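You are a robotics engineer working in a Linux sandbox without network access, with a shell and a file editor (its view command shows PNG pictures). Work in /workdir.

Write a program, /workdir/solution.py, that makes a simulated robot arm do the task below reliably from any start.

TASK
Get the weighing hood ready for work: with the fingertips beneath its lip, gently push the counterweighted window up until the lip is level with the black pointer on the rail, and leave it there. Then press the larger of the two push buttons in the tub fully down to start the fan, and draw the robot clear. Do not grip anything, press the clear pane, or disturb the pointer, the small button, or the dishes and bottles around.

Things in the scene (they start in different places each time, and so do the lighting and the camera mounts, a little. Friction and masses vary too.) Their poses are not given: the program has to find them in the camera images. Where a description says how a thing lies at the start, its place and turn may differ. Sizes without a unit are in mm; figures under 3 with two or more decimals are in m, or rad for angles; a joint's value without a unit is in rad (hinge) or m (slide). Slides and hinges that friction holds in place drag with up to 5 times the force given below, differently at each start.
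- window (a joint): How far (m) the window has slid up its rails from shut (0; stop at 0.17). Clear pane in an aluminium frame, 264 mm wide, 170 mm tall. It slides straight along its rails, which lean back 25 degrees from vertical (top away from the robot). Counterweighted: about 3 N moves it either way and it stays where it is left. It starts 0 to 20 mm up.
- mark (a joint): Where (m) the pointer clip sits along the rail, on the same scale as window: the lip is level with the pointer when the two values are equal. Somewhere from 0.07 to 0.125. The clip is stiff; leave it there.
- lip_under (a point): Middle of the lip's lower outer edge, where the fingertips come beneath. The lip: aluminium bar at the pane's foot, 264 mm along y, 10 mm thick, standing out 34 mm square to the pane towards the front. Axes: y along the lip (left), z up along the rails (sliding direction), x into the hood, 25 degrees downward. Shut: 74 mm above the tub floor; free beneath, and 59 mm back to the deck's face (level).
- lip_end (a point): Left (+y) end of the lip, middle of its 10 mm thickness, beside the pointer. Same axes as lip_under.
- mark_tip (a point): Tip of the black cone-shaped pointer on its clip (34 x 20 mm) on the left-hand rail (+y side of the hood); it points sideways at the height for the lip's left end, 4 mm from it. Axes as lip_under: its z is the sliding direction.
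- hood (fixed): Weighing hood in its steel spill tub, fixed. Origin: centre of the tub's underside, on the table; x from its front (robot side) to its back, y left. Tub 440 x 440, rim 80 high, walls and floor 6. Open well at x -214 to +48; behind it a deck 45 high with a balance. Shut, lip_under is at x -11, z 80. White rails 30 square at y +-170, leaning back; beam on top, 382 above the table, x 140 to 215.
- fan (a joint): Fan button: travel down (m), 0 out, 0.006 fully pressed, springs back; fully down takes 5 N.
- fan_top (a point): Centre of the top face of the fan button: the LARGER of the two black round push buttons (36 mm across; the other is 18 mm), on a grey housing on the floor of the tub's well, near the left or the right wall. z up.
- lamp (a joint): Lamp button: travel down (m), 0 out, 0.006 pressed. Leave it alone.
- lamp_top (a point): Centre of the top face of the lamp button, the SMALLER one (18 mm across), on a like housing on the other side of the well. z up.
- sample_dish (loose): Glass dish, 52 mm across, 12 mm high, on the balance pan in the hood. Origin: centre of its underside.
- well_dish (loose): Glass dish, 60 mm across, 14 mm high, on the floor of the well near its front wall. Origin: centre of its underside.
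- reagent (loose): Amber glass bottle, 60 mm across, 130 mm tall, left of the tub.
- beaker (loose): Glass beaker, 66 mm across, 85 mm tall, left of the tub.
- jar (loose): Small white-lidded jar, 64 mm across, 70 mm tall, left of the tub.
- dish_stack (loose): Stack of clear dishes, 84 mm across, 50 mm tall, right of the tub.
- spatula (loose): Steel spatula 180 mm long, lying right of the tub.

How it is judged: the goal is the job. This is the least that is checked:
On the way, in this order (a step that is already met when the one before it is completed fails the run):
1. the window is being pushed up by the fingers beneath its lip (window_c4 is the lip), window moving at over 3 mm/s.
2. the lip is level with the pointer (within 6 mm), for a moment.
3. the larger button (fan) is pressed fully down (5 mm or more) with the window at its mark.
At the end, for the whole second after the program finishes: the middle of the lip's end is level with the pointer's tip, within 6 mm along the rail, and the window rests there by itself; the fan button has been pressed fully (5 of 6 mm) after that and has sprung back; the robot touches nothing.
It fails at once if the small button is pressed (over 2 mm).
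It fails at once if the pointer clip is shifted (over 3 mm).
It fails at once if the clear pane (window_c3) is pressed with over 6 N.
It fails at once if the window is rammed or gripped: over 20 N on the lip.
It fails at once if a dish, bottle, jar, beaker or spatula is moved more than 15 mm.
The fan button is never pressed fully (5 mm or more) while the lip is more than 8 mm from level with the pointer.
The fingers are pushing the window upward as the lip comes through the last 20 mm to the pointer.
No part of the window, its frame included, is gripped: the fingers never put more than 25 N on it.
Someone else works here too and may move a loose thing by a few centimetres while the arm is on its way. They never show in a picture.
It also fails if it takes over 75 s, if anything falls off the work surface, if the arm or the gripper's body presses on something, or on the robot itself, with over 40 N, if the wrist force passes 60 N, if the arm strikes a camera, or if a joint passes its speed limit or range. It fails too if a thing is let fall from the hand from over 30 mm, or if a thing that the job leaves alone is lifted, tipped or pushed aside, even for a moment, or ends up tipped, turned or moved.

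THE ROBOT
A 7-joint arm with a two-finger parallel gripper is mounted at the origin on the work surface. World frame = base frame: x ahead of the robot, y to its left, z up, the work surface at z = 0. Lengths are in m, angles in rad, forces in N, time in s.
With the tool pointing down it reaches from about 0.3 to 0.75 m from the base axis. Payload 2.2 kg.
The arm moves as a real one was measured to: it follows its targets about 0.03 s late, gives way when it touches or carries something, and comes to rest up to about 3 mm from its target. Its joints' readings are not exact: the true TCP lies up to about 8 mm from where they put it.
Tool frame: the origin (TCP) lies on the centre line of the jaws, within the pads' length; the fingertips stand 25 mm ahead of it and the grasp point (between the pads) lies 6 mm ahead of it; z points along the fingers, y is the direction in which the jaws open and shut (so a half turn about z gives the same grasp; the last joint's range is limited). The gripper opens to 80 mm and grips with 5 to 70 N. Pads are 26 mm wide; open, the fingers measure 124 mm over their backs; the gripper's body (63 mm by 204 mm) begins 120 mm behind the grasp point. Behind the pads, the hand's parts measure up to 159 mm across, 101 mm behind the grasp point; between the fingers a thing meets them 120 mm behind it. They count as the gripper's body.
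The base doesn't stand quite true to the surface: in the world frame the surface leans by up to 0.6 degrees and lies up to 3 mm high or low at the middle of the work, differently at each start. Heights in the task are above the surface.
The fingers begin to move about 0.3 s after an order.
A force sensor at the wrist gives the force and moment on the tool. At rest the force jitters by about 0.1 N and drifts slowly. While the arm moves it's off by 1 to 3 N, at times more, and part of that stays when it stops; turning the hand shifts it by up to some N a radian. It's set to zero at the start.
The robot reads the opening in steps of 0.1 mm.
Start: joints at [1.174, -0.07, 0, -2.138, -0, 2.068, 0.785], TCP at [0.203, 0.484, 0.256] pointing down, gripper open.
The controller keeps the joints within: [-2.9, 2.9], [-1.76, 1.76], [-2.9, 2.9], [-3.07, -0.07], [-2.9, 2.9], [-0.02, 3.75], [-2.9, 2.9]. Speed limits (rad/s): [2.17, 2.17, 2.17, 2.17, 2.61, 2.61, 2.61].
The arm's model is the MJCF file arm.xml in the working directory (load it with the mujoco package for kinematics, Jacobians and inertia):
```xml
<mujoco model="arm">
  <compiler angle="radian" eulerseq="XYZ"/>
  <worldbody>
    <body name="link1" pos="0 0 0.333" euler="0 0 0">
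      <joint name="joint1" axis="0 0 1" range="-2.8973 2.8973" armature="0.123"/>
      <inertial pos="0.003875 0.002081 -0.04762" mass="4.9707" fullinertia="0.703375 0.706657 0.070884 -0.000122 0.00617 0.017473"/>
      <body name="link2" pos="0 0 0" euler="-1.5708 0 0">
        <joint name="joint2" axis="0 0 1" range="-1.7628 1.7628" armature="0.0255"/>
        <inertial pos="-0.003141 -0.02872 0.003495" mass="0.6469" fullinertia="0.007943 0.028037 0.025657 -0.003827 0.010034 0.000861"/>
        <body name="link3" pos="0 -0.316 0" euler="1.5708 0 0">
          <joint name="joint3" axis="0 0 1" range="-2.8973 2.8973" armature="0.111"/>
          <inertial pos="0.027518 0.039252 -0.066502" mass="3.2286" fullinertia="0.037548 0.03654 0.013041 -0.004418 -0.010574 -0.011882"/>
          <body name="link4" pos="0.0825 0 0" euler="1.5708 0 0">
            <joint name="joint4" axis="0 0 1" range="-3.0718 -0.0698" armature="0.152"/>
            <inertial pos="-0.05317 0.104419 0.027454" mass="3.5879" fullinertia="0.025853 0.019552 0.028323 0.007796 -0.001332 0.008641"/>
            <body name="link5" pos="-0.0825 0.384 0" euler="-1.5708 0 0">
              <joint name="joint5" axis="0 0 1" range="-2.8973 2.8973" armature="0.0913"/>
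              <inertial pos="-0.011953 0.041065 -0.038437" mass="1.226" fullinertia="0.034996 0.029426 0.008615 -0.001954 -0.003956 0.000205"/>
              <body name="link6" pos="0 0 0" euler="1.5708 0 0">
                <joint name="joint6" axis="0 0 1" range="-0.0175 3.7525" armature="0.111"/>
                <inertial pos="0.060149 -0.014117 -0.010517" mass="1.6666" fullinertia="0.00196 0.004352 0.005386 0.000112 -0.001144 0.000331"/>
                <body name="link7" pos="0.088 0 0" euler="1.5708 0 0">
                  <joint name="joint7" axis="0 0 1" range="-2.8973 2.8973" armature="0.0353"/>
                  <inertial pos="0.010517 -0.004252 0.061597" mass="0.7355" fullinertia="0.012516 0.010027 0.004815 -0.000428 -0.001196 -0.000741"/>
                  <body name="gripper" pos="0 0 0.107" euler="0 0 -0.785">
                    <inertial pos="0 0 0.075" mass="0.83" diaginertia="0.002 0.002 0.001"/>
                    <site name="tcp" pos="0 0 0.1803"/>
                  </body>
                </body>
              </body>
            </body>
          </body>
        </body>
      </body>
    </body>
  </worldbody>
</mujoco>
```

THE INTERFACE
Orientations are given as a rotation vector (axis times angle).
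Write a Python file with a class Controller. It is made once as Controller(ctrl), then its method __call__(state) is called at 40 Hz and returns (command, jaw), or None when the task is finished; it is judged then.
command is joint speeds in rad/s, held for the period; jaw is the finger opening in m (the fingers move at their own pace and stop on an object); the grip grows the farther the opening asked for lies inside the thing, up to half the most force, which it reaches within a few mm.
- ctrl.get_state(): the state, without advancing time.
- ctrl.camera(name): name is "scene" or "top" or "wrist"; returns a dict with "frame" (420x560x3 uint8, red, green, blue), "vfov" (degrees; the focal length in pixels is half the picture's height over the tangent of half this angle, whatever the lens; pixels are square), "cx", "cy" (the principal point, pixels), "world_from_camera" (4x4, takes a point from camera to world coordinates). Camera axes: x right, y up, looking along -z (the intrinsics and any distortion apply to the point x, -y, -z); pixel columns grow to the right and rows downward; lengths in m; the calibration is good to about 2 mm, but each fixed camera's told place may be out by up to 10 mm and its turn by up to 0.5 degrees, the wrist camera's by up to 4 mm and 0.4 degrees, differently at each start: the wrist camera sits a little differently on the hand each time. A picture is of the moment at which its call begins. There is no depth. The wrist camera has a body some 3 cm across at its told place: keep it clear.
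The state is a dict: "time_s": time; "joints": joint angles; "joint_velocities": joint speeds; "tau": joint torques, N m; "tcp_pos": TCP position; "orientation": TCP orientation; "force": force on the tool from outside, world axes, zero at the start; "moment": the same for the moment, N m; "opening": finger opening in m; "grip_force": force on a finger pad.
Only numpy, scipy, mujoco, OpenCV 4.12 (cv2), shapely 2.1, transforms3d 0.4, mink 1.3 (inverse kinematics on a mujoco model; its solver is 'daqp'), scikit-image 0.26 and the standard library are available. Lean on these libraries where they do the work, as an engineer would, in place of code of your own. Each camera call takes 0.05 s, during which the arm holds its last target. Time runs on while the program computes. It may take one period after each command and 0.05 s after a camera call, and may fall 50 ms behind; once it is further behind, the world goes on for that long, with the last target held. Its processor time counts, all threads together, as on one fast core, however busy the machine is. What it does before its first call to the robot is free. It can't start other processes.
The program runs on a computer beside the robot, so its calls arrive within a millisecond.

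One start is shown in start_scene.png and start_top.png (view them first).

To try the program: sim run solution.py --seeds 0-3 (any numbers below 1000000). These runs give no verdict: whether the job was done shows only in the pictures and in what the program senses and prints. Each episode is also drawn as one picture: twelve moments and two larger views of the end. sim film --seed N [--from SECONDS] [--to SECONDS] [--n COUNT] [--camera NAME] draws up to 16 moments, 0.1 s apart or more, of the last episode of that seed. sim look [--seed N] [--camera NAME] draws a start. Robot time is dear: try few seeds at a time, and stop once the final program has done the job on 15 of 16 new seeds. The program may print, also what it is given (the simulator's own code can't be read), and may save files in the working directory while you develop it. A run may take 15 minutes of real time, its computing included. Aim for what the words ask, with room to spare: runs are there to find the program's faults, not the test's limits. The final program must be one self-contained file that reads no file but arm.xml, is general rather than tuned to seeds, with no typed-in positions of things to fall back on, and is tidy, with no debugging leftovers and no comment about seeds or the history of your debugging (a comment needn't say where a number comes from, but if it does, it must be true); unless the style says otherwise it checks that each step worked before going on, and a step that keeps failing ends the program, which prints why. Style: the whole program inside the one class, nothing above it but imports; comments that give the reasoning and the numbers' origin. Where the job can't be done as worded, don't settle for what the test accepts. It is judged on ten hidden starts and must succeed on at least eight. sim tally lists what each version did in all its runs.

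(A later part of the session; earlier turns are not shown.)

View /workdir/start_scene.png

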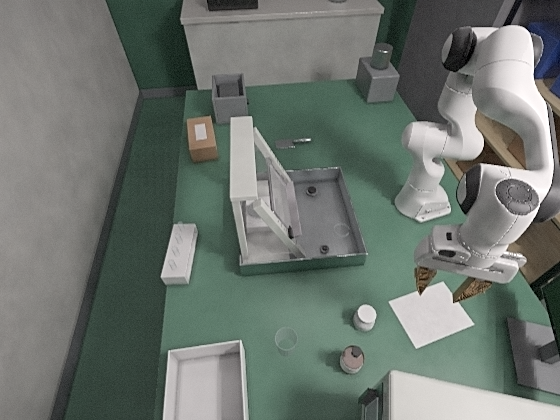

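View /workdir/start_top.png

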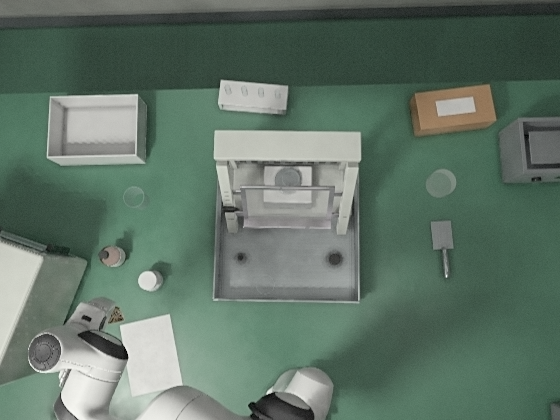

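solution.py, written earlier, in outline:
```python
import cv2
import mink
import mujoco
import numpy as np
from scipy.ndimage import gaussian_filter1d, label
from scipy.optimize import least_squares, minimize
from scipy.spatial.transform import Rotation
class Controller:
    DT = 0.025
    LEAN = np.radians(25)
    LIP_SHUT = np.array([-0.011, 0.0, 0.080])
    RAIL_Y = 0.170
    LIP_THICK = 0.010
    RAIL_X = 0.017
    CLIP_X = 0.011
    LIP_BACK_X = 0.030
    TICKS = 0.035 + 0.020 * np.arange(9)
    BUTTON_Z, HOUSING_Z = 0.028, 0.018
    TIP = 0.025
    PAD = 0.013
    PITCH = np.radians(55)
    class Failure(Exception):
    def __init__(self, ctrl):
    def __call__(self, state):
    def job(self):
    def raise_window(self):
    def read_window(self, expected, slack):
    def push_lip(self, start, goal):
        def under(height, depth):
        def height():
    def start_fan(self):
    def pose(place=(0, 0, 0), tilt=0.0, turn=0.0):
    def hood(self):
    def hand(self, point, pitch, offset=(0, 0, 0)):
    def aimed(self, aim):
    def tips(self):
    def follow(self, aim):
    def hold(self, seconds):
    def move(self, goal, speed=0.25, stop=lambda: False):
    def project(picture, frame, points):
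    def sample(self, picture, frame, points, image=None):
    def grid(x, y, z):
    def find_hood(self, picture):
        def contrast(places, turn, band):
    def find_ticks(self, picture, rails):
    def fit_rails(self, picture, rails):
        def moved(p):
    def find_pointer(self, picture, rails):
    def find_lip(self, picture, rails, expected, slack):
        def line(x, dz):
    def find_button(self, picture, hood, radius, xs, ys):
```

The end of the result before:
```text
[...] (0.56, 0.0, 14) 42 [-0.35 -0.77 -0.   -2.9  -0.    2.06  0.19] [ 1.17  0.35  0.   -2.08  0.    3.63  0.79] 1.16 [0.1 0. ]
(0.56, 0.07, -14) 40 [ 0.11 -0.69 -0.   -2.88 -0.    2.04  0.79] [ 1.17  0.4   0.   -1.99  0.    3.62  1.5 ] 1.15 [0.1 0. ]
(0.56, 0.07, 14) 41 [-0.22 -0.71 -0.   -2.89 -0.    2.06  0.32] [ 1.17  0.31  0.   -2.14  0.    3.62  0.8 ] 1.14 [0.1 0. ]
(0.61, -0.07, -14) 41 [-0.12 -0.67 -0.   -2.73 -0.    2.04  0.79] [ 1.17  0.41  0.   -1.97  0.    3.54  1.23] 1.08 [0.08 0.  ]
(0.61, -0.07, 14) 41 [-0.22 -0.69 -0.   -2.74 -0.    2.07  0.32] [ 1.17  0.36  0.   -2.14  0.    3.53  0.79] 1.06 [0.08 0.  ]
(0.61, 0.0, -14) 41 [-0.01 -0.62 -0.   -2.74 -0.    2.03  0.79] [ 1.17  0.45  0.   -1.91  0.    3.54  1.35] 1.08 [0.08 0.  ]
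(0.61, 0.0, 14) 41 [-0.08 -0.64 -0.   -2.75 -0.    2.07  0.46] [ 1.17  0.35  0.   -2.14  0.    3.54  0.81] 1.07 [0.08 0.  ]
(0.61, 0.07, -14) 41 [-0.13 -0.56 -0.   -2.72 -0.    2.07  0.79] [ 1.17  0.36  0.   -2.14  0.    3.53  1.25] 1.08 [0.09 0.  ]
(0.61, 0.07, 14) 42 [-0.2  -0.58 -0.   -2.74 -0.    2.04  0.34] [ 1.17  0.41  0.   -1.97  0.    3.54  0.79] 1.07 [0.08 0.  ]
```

```bash
cd /workdir; cat > dev/tail.py <<'E'

import pickle,time
Plain=Controller
class Spy:
    def __init__(s,c,o): s.c=c;s.o=o
    def camera(s,n):
        k=s.c.camera(n);k.update(name=n,t=s.o.state['time_s'],rails=getattr(s.o,'rails',None),st=s.o.state);s.o.pics.append(k);return k
    def get_state(s): return s.c.get_state()
class Controller(Plain):
    EXTRA=False
    def __init__(s,c):
        s.pics=[];s.log=[];Plain.__init__(s,Spy(c,s))
    def __call__(s,st):
        r=Plain.__call__(s,st)
        s.log.append(dict(st,aim=np.array(getattr(s,'aim',np.zeros(5))),rails=getattr(s,'rails',None)))
        if r is None:
            f='data/r_%d.pkl'%(time.time()*1000);print(f);pickle.dump(dict(log=s.log,pics=s.pics),open(f,'wb'))
        return r
    def start_fan(s):
        if s.EXTRA:
            for p,th,d in [([.03,.015,.17],45,.17),([.03,.08,.16],42,.12),([.02,.015,.15],72,.19),([.03,.10,.17],60,.09)]:
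                yield from s.move(s.hand(p,np.radians(th),[0,0,-d]));yield from s.hold(.4);s.ctrl.camera('wrist')
        yield from Plain.start_fan(s)
E
cat solution.py dev/tail.py | sed 's/EXTRA=False/EXTRA=True/' > dev/try.py; sim run dev/try.py --seeds 1
```

```text
seed 1: ran (44.37 s, 1.12 s of it while the program computed)
  peaks (forces smoothed over 0.04 s; joint_speed as a share of its limit): {'wrist_N': 18.37, 'joint_speed': 0.68}
  printed:
    hood [0.56720783 0.04014005 0.18042084] -0.6889462471008301
    ticks 18 15 0.22 [ 3.4 -9.1 -2.5  2.1 22.4  2.7]
    clip 0.026250000000000023
    ticks 16 15 0.22 [-0.1  0.1  0.2  0.7 -0.6  0.9]
    clip 0.026250000000000023
    lip 53.5 mark 87.9 offset 4.2
    ticks 16 16 0.21 [ 0.  -0.  -0.1  0.4  0.1  0.6]
    clip 0.026250000000000023
    lip 88.2 mark 87.6 offset 4.0
    [[[-0.082, 0.145, 0.889], [-0.082, 0.154, 0.53]], [[-0.084, -0.147, 0.433], [-0.085, -0.148, 0.684]]]
    -0.07899999999999985 0.14600000000000013 0.8837863
    Done
    data/r_1799226220610.pkl
seed 1 drawn, picture: /workdir/pics/film_4_1.png
1 run
```

View /workdir/pics/film_4_1.png

```bash
cd /workdir; cat > dev/show.py <<'E'
import sys;sys.path.insert(0,'/workdir')
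import pickle,glob,numpy as np,cv2
from scipy.spatial.transform import Rotation as R
def load(i): return pickle.load(open(sorted(glob.glob('data/r_*'))[i],'rb'))
def tile(I,n):
    I=list(I)+[np.zeros_like(I[0])]*(-len(I)%n);return np.vstack([np.hstack(I[i:i+n]) for i in range(0,len(I),n)])
def plot(x,ys,yr,w=1600,h=300,step=5,xs=1):
    im=np.full((h,w,3),255,np.uint8);X=lambda a:(np.asarray(a)-x.min())/np.ptp(x)*(w-1);Y=lambda a:(yr[1]-np.asarray(a))/(yr[1]-yr[0])*(h-1)
    for g in np.arange(np.ceil(yr[0]/step)*step,yr[1],step): cv2.line(im,(0,int(Y(g))),(w,int(Y(g))),(215,)*3);cv2.putText(im,'%g'%g,(2,int(Y(g))),0,.4,(0,0,0))
    for g in np.arange(np.ceil(x.min()/xs)*xs,x.max(),xs): cv2.line(im,(int(X(g)),0),(int(X(g)),h),(225,)*3);cv2.putText(im,'%g'%g,(int(X(g)),h-3),0,.4,(0,0,0))
    for y,c in zip(ys,[(0,0,255),(0,160,0),(255,0,0),(0,0,0),(200,0,200)]): cv2.polylines(im,[np.c_[X(x),np.clip(Y(y),-5,h+5)].astype(np.int32)],False,c,1,cv2.LINE_AA)
    return im
def trace(d):
    L=[s for s in d['log'] if s['rails'] is not None];r=L[-1]['rails'];t=np.array([s['time_s'] for s in L])
    F=np.array([s['force'] for s in L])@r[:3,:3]
    P=np.array([s['tcp_pos']+.025*R.from_rotvec(s['orientation']).as_matrix()[:,2] for s in L]);A=np.array([s['aim'][:3] for s in L])
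    return t,F,P,A,r
if __name__=='__main__':
    d=load(int(sys.argv[1]));cv2.imwrite('m.png',tile([k['frame'][...,::-1] for k in d['pics'][1:]],3))
    t,F,P,A,r=trace(d)
    cv2.imwrite('m2.png',np.vstack([plot(t,F.T,(-20,20),h=400),plot(t,((P-r[:3,3])@r[:3,:3]*1e3).T,(-80,130),step=20),plot(t,((P-A)@r[:3,:3]*1e3).T,(-6,6),step=1)]))
E
python dev/show.py -1
```

View /workdir/m.png

View /workdir/m2.png

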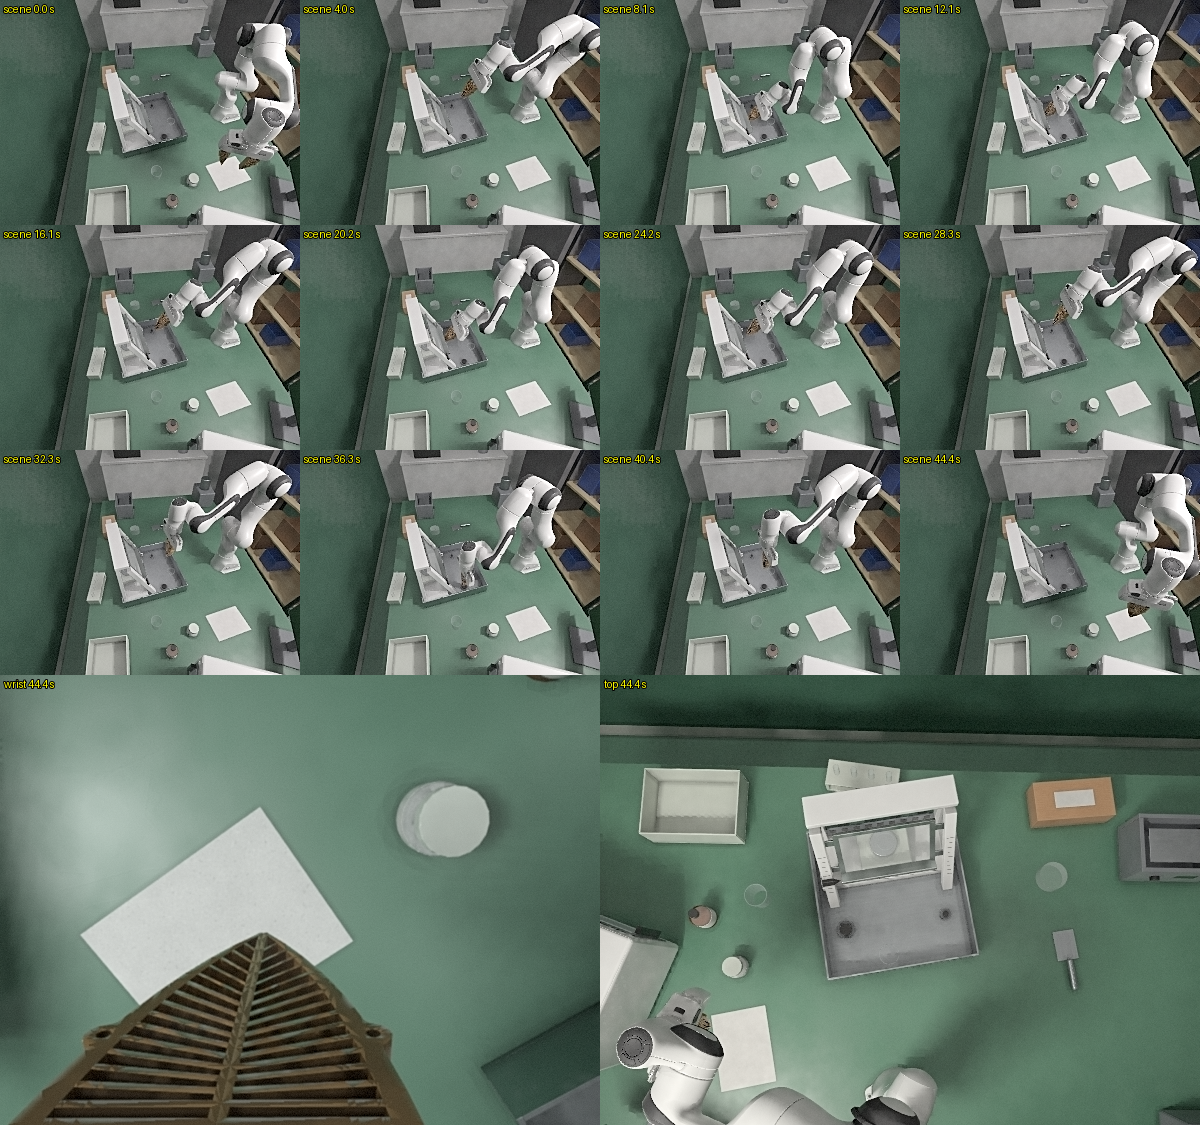

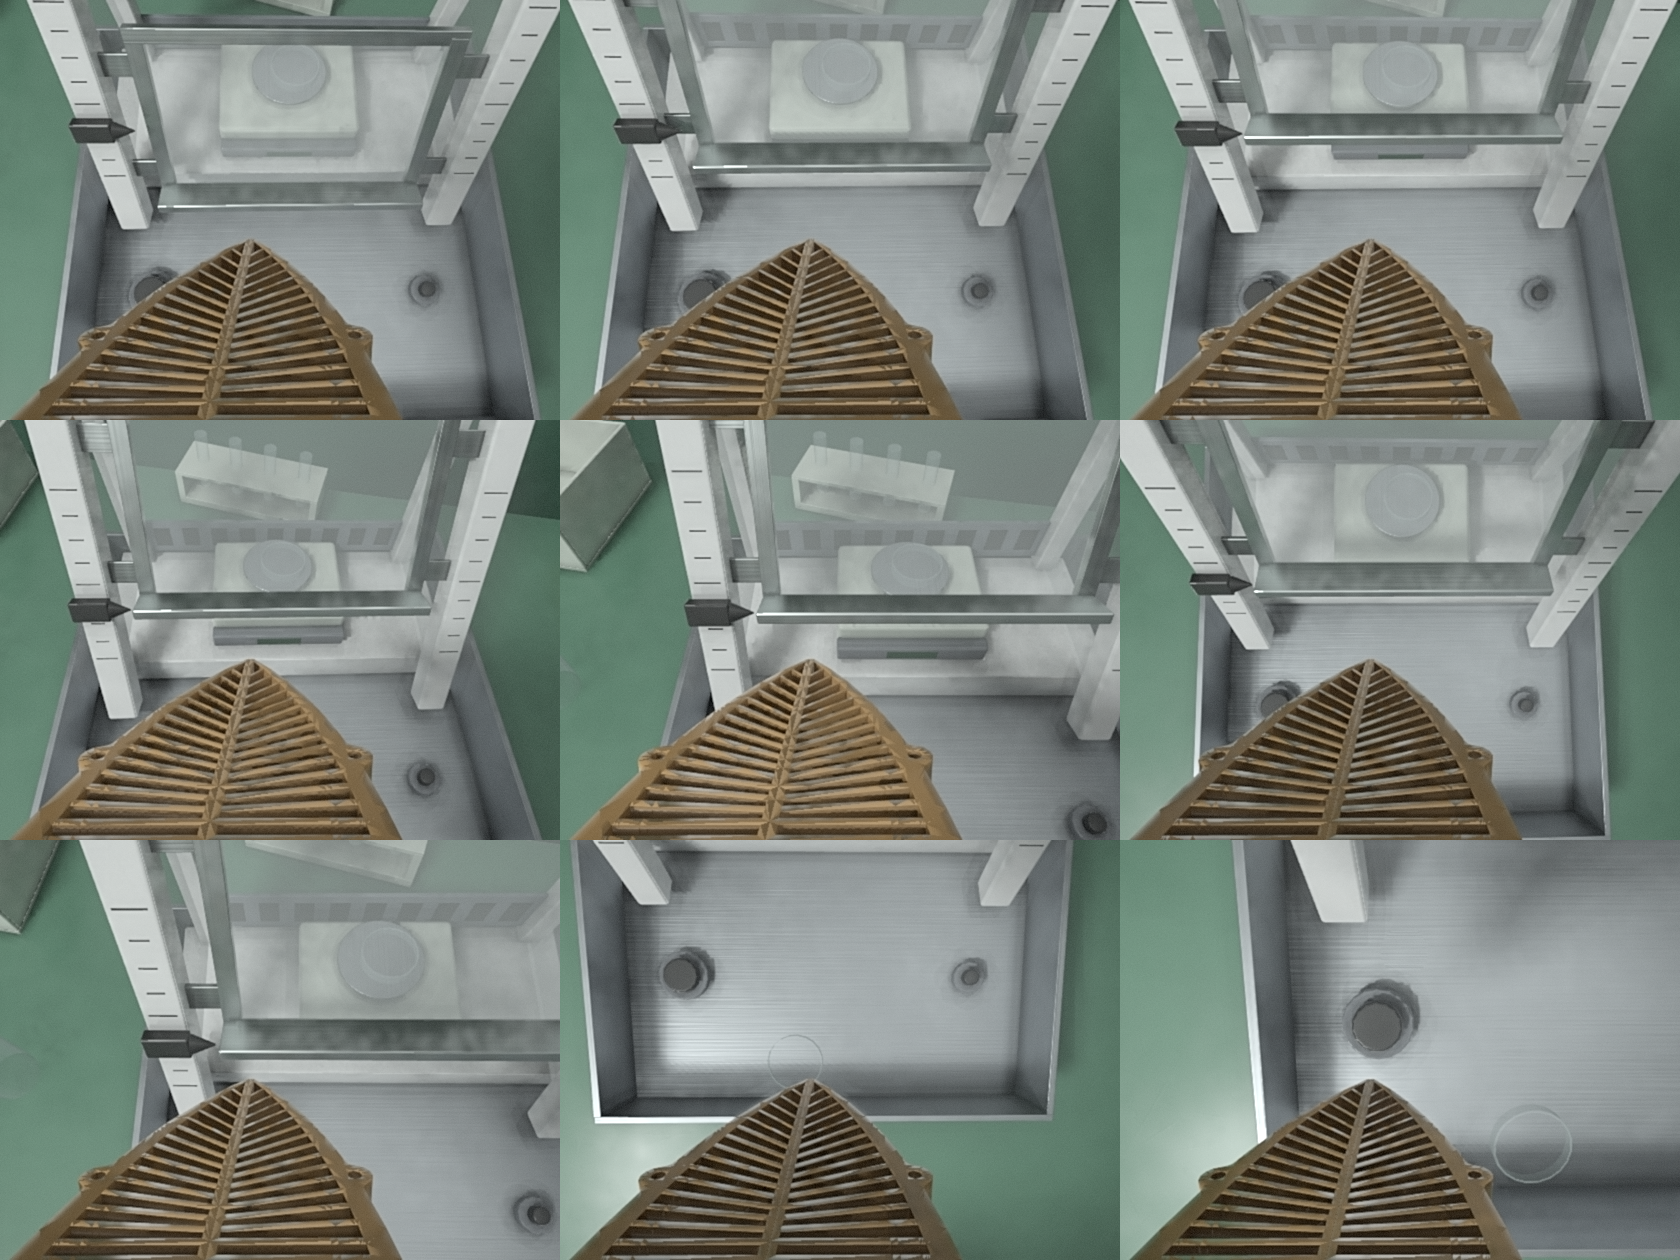

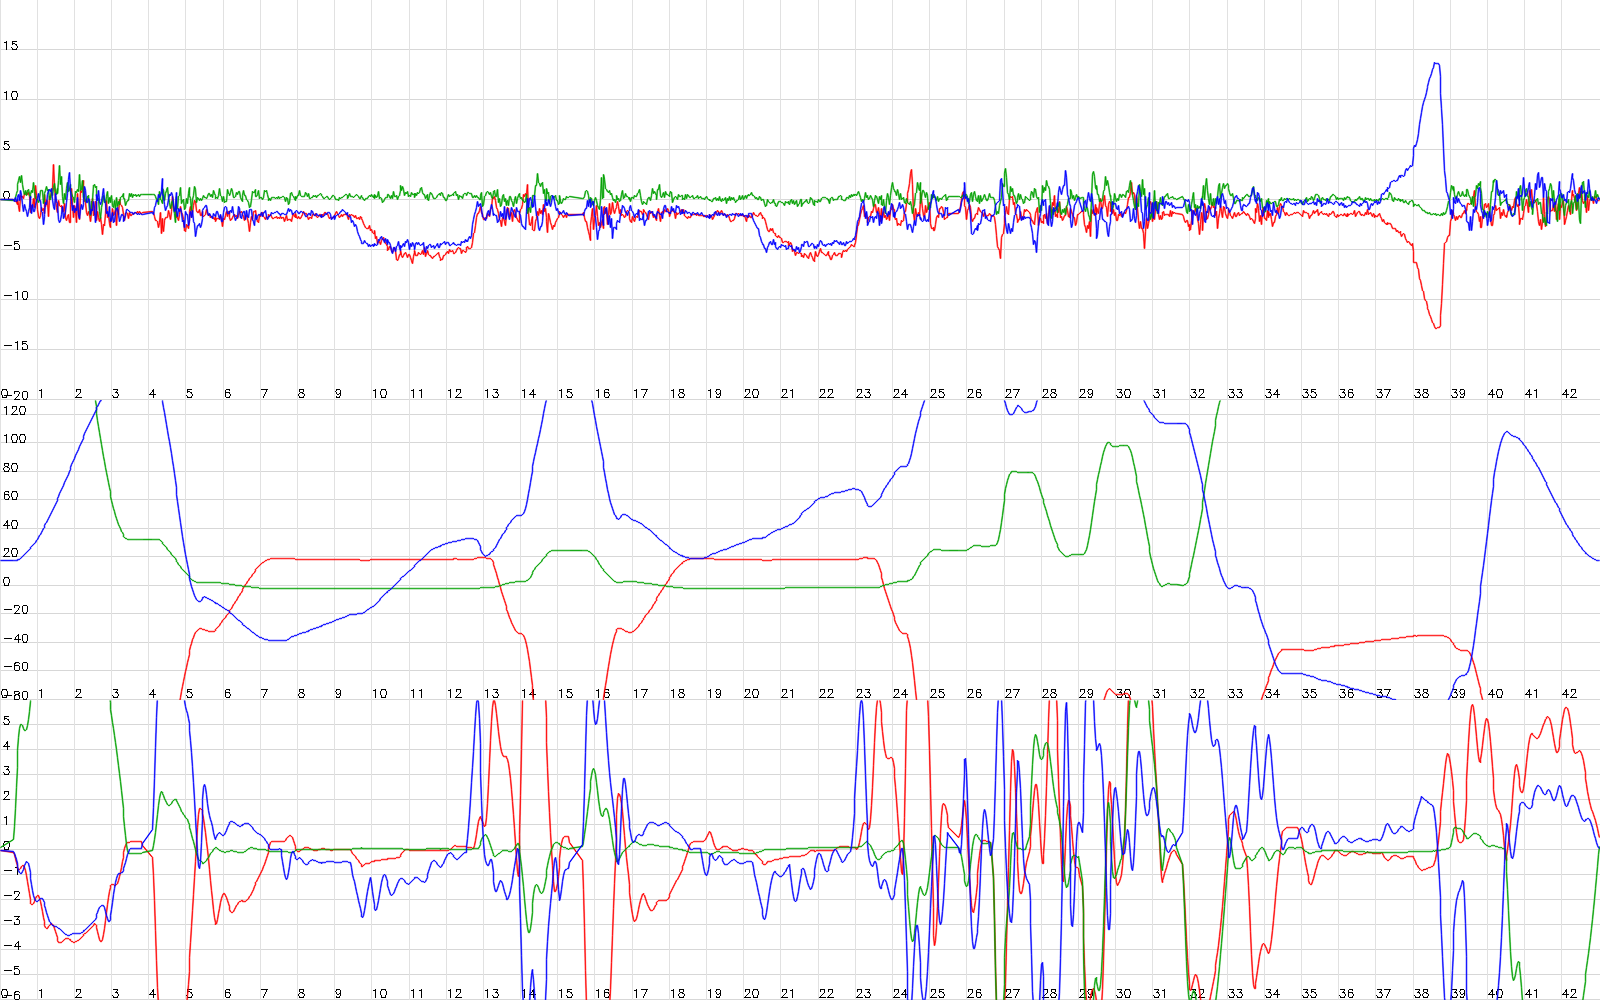

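```bash
cd /workdir; cat > dev/ba.py <<'E'
from show import *
from solution import Controller
from scipy.optimize import least_squares
np.set_printoptions(precision=2,suppress=True,linewidth=150)
c=Controller(None);d=load(0);W=d['pics'][1:8];r0=d['log'][-1]['rails']
obs=[]
for k in W:
    r=c.fit_rails(k,r0);p,l=c.find_ticks(k,r);px=c.project(k,r,p)
    j=np.round((p[:,2]-.035)/.02);s=np.sign(p[:,1]);ok=(abs(p[:,2]-.035-.02*j)<.002)&(abs(abs(p[:,1])-.17)<.002)
    obs.append((px[ok],j[ok],s[ok],l[ok]))
def mv(p):
    T=np.eye(4);T[:3,3]=p[:3];T[:3,:3]=R.from_rotvec(p[3:]).as_matrix();return r0@T
for free in([],[0],[2],[3],[0,2],[0,1,2,3]):
  def f(x):
    g=np.zeros(4);g[free]=x[:len(free)];x=x[len(free):];o=[]
    for i,(k,(px,j,s,l)) in enumerate(zip(W,obs)):
        q=c.project(k,mv(x[6*i:6*i+6]),np.c_[.017+0*j,s*(.17+g[0]+g[1]*l),.035+.02*j]);cc=[k['cx'],k['cy']]
        q=(q-cc);q=cc+q*(1+g[3])*(1+g[2]*(q**2).sum(1,keepdims=True)/416**2)
        o+=list((q-px).ravel());o+=list((x[6*i:6*i+6]-x[:6])*.15/np.r_[[.002]*3,[.003]*3])
    return np.array(o)
  r=least_squares(f,np.zeros(len(free)+42),loss='soft_l1',f_scale=.3);print(free,r.x[:len(free)]*1e3,r.cost)
  if len(free) in(0,1):print(r.x[len(free):].reshape(-1,6)[[0,3,4,5]]*1e3)
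E
python dev/ba.py
```

```text
ticks 18 16 0.28 [-0.  -0.1  0.1 -1.1 -0.  -1.8]
ticks 16 15 0.23 [-0.   0.   0.1 -0.4 -0.3 -0.4]
ticks 16 16 0.2 [-0.1 -0.   0.   0.8  0.5  1.5]
ticks 17 17 0.32 [ 0.4  0.3 -0.5  0.2  1.7  1.3]
ticks 8 8 0.25 [-0.6 -0.9  0.5 -2.7 -1.7  0.1]
ticks 14 12 0.16 [-0.8 -0.2  1.  -2.7  2.1 -2.6]
ticks 8 7 0.12 [-0.2 -1.1  0.9 -3.8  1.4  0. ]
[] [] 2.785003102001085
[[ 0.01 -0.11  0.05 -0.29 -0.4  -0.44]
 [ 0.14  0.18 -0.4   0.93  1.93  2.58]
 [-0.79 -0.89  0.23 -0.99 -1.06 -0.17]
 [-0.79 -0.15  0.98 -2.35  1.62 -2.36]]
[0] [0.27] 2.6584032680894336
[[ 0.28 -0.16 -0.19 -0.21  0.88 -0.34]
 [ 0.41  0.14 -0.58  1.07  3.5   2.8 ]
 [-0.75 -1.15  0.25 -1.26 -0.19  0.01]
 [-0.57 -0.16  0.58 -2.74  2.79 -2.72]]
[2] [-2.25] 2.7361565333386264
[[-0.18 -0.11  0.27 -0.29 -0.5  -0.39]
 [-0.02  0.2  -0.27  0.97  1.73  2.64]
 [-0.92 -0.93  0.33 -1.09 -1.37 -0.14]
 [-0.92 -0.14  1.18 -2.54  1.73 -2.54]]
[3] [2.52] 2.6970688120578425
[[ 0.56 -0.14 -0.56 -0.25 -0.5  -0.45]
 [ 0.92  0.13 -0.88  1.03  1.61  2.71]
 [-0.17 -0.95 -0.09 -1.19 -1.48 -0.2 ]
 [-0.38 -0.16  0.24 -2.88  1.89 -2.86]]
[0, 2] [0.9  9.21] 2.559283325862883
[0, 1, 2, 3] [ 0.92  0.05  7.65 -1.52] 2.5370536715743013
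```

```bash
cd /workdir; cat > dev/par.py <<'E'
from show import *
from solution import Controller
import io,contextlib
c=Controller(None);d=load(0);W=d['pics'][1:8];r0=d['log'][-1]['rails']
ims=[];pl=[]
for i,k in enumerate(W):
    with contextlib.redirect_stdout(io.StringIO()):
        r=c.fit_rails(k,r0);e=[.005,.053,.088][min(i,2)];lip=c.find_lip(k,r,e,.015);m=c.find_pointer(k,r)
    cam=(np.linalg.inv(r)@k['world_from_camera'])[:3,3]
    # cone centre line
    z=m+.005+np.arange(-.014,.014,.0002);cs=[]
    for y in(.148,.145,.142):
        p=c.sample(k,r,c.grid(.011,[y-.0005,y+.0005],z)).mean(0);dk=p<p.min()+.45*(min(p[:20].mean(),p[-20:].mean())-p.min());cs.append((z[dk].min()+z[dk].max())/2-.005)
    print('tan %.2f lip %.2f mark %.2f cone'%((cam[2]-lip)/-cam[0],lip*1e3,m*1e3),np.round(np.array(cs)*1e3,1))
    g=c.sample(k,r,c.grid(.011,np.arange(.2,.1,-.00025),m+np.arange(.04,-.03,-.00025))).T;ims.append(g.astype(np.uint8))
    z=lip+np.arange(-.02,.05,.00025);pl.append(plot((z-lip)*1e3,[c.sample(k,r,c.grid(0,np.linspace(-.11,.11,60),z)).mean(0)],(40,250),w=800,h=220,step=50,xs=5))
cv2.imwrite('m.png',tile(ims,4));cv2.imwrite('m2.png',tile(pl,2))
t,F,P,A,r=trace(d);Fw=F@r[:3,:3].T;h=r@np.linalg.inv(c.pose(c.LIP_SHUT,c.LEAN));Ph=(P-h[:3,3])@h[:3,:3];Ah=(A-h[:3,3])@h[:3,:3]
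for i in np.nonzero((t>37.6)&(t<40.5))[0][::2]: print('%.2f z %.1f aim %.1f'%(t[i],Ph[i,2]*1e3,Ah[i,2]*1e3),Fw[i].round(1))
E
python dev/par.py
```

View /workdir/m.png

View /workdir/m2.png

```text
tan 1.13 lip -0.25 mark 87.63 cone [88.2 88.1 87.9]
tan 0.95 lip 53.50 mark 87.88 cone [88.8 93.  88.4]
tan 0.82 lip 88.25 mark 87.63 cone [88.4 88.3 88. ]
tan 0.62 lip 88.25 mark 86.88 cone [88.3 88.2 88.1]
tan 0.57 lip 88.00 mark 86.25 cone [88.1 88.1 88.1]
tan 1.46 lip 87.75 mark 87.50 cone [88.9 88.7 88.3]
tan 1.18 lip 88.00 mark 87.38 cone [88.2 88.  87.6]
37.62 z 22.1 aim 21.2 [-1.9 -0.4  3.6]
37.67 z 21.8 aim 20.8 [-1.9 -0.4  3.6]
37.73 z 21.4 aim 20.4 [-2.  -0.4  3.7]
37.77 z 20.9 aim 20.0 [-1.9 -0.7  3.7]
37.83 z 20.4 aim 19.6 [-2.3 -0.7  4.6]
37.88 z 20.0 aim 19.2 [-2.3 -1.   4.6]
37.92 z 19.6 aim 18.8 [-2.5 -0.6  5. ]
37.98 z 19.2 aim 18.4 [-2.4 -0.6  5. ]
38.02 z 19.0 aim 18.0 [-3.2 -1.3  7.4]
38.08 z 19.0 aim 17.6 [-3.2 -1.2  7.6]
38.12 z 18.9 aim 17.2 [-3.2 -1.3  8.4]
38.17 z 18.8 aim 16.8 [-3.6 -1.5 10.2]
38.23 z 18.7 aim 16.4 [-3.6 -1.7 11.6]
38.27 z 18.6 aim 16.4 [-3.7 -1.9 12.8]
38.33 z 18.5 aim 16.4 [-4.2 -2.1 13.7]
38.38 z 18.5 aim 16.4 [-4.3 -2.2 14.8]
38.42 z 18.4 aim 16.4 [-4.5 -2.3 15.5]
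38.48 z 18.3 aim 16.4 [-4.6 -2.5 16.2]
38.52 z 18.3 aim 16.4 [-4.9 -2.5 17.2]
38.58 z 18.2 aim 16.7 [-4.9 -2.5 17.9]
38.62 z 18.2 aim 17.5 [-5.2 -2.7 17.9]
38.67 z 18.2 aim 18.9 [-5.1 -2.6 17.9]
38.73 z 18.4 aim 20.6 [-5.4 -2.7 16.6]
38.77 z 18.7 aim 22.6 [-5.  -2.4 12.8]
38.83 z 19.1 aim 24.8 [-3.2 -2.   7.4]
38.88 z 19.7 aim 27.2 [-2.6 -2.   3.8]
38.92 z 21.2 aim 29.7 [-2.9 -1.3  2.2]
38.98 z 24.2 aim 32.2 [-3.2 -0.7  1.5]
39.02 z 28.1 aim 34.6 [-2.4  1.  -0.1]
39.08 z 32.2 aim 36.8 [-1.8  0.6 -0.2]
39.12 z 35.7 aim 38.8 [-1.7  0.2  0.5]
39.17 z 38.4 aim 40.5 [-1.4 -0.   1.1]
39.23 z 40.1 aim 41.9 [-1.6  0.5  0.8]
39.27 z 41.2 aim 42.7 [-1.8 -0.   0.5]
39.33 z 41.7 aim 43.0 [-1.7  0.5 -0. ]
39.38 z 42.0 aim 44.1 [-1.3  0.1 -0. ]
39.42 z 42.4 aim 47.2 [-1.7  0.  -1. ]
39.48 z 44.1 aim 52.1 [-1.5  0.8 -1.9]
39.52 z 48.1 aim 58.6 [-1.9 -0.  -2.5]
39.58 z 55.1 aim 66.6 [-1.5 -0.7 -2.7]
39.62 z 64.7 aim 75.8 [-0.1 -0.7 -1. ]
39.67 z 76.0 aim 86.0 [-1.2  0.2 -0.2]
39.73 z 87.9 aim 97.1 [-1.5  0.8  0.3]
39.77 z 99.6 aim 108.8 [-1.7  1.1  2.1]
39.83 z 110.8 aim 121.0 [-2.9  0.7  0.8]
39.88 z 121.8 aim 133.4 [-2.  -1.3 -0.5]
39.92 z 133.3 aim 145.8 [-0.6 -1.9 -0.8]
39.98 z 145.4 aim 158.1 [-1.  -2.  -0.9]
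40.02 z 158.2 aim 170.1 [-0.9 -1.7 -1.6]
40.08 z 170.9 aim 181.5 [-2.5 -0.9 -1.1]
40.12 z 183.2 aim 192.2 [-2.7  0.3  0.5]
40.17 z 194.2 aim 201.9 [-2.1  1.4 -0.1]
40.23 z 203.8 aim 210.6 [-0.8  1.9  0.5]
40.27 z 211.8 aim 217.8 [-0.5  0.5  1.5]
40.33 z 218.5 aim 223.6 [-0.7  0.5  0.7]
40.38 z 223.9 aim 227.6 [-0.8 -0.5  1.2]
40.42 z 228.0 aim 229.7 [-0.4 -0.3  1.3]
40.48 z 230.4 aim 230.0 [-1.3 -0.4  1.1]
```

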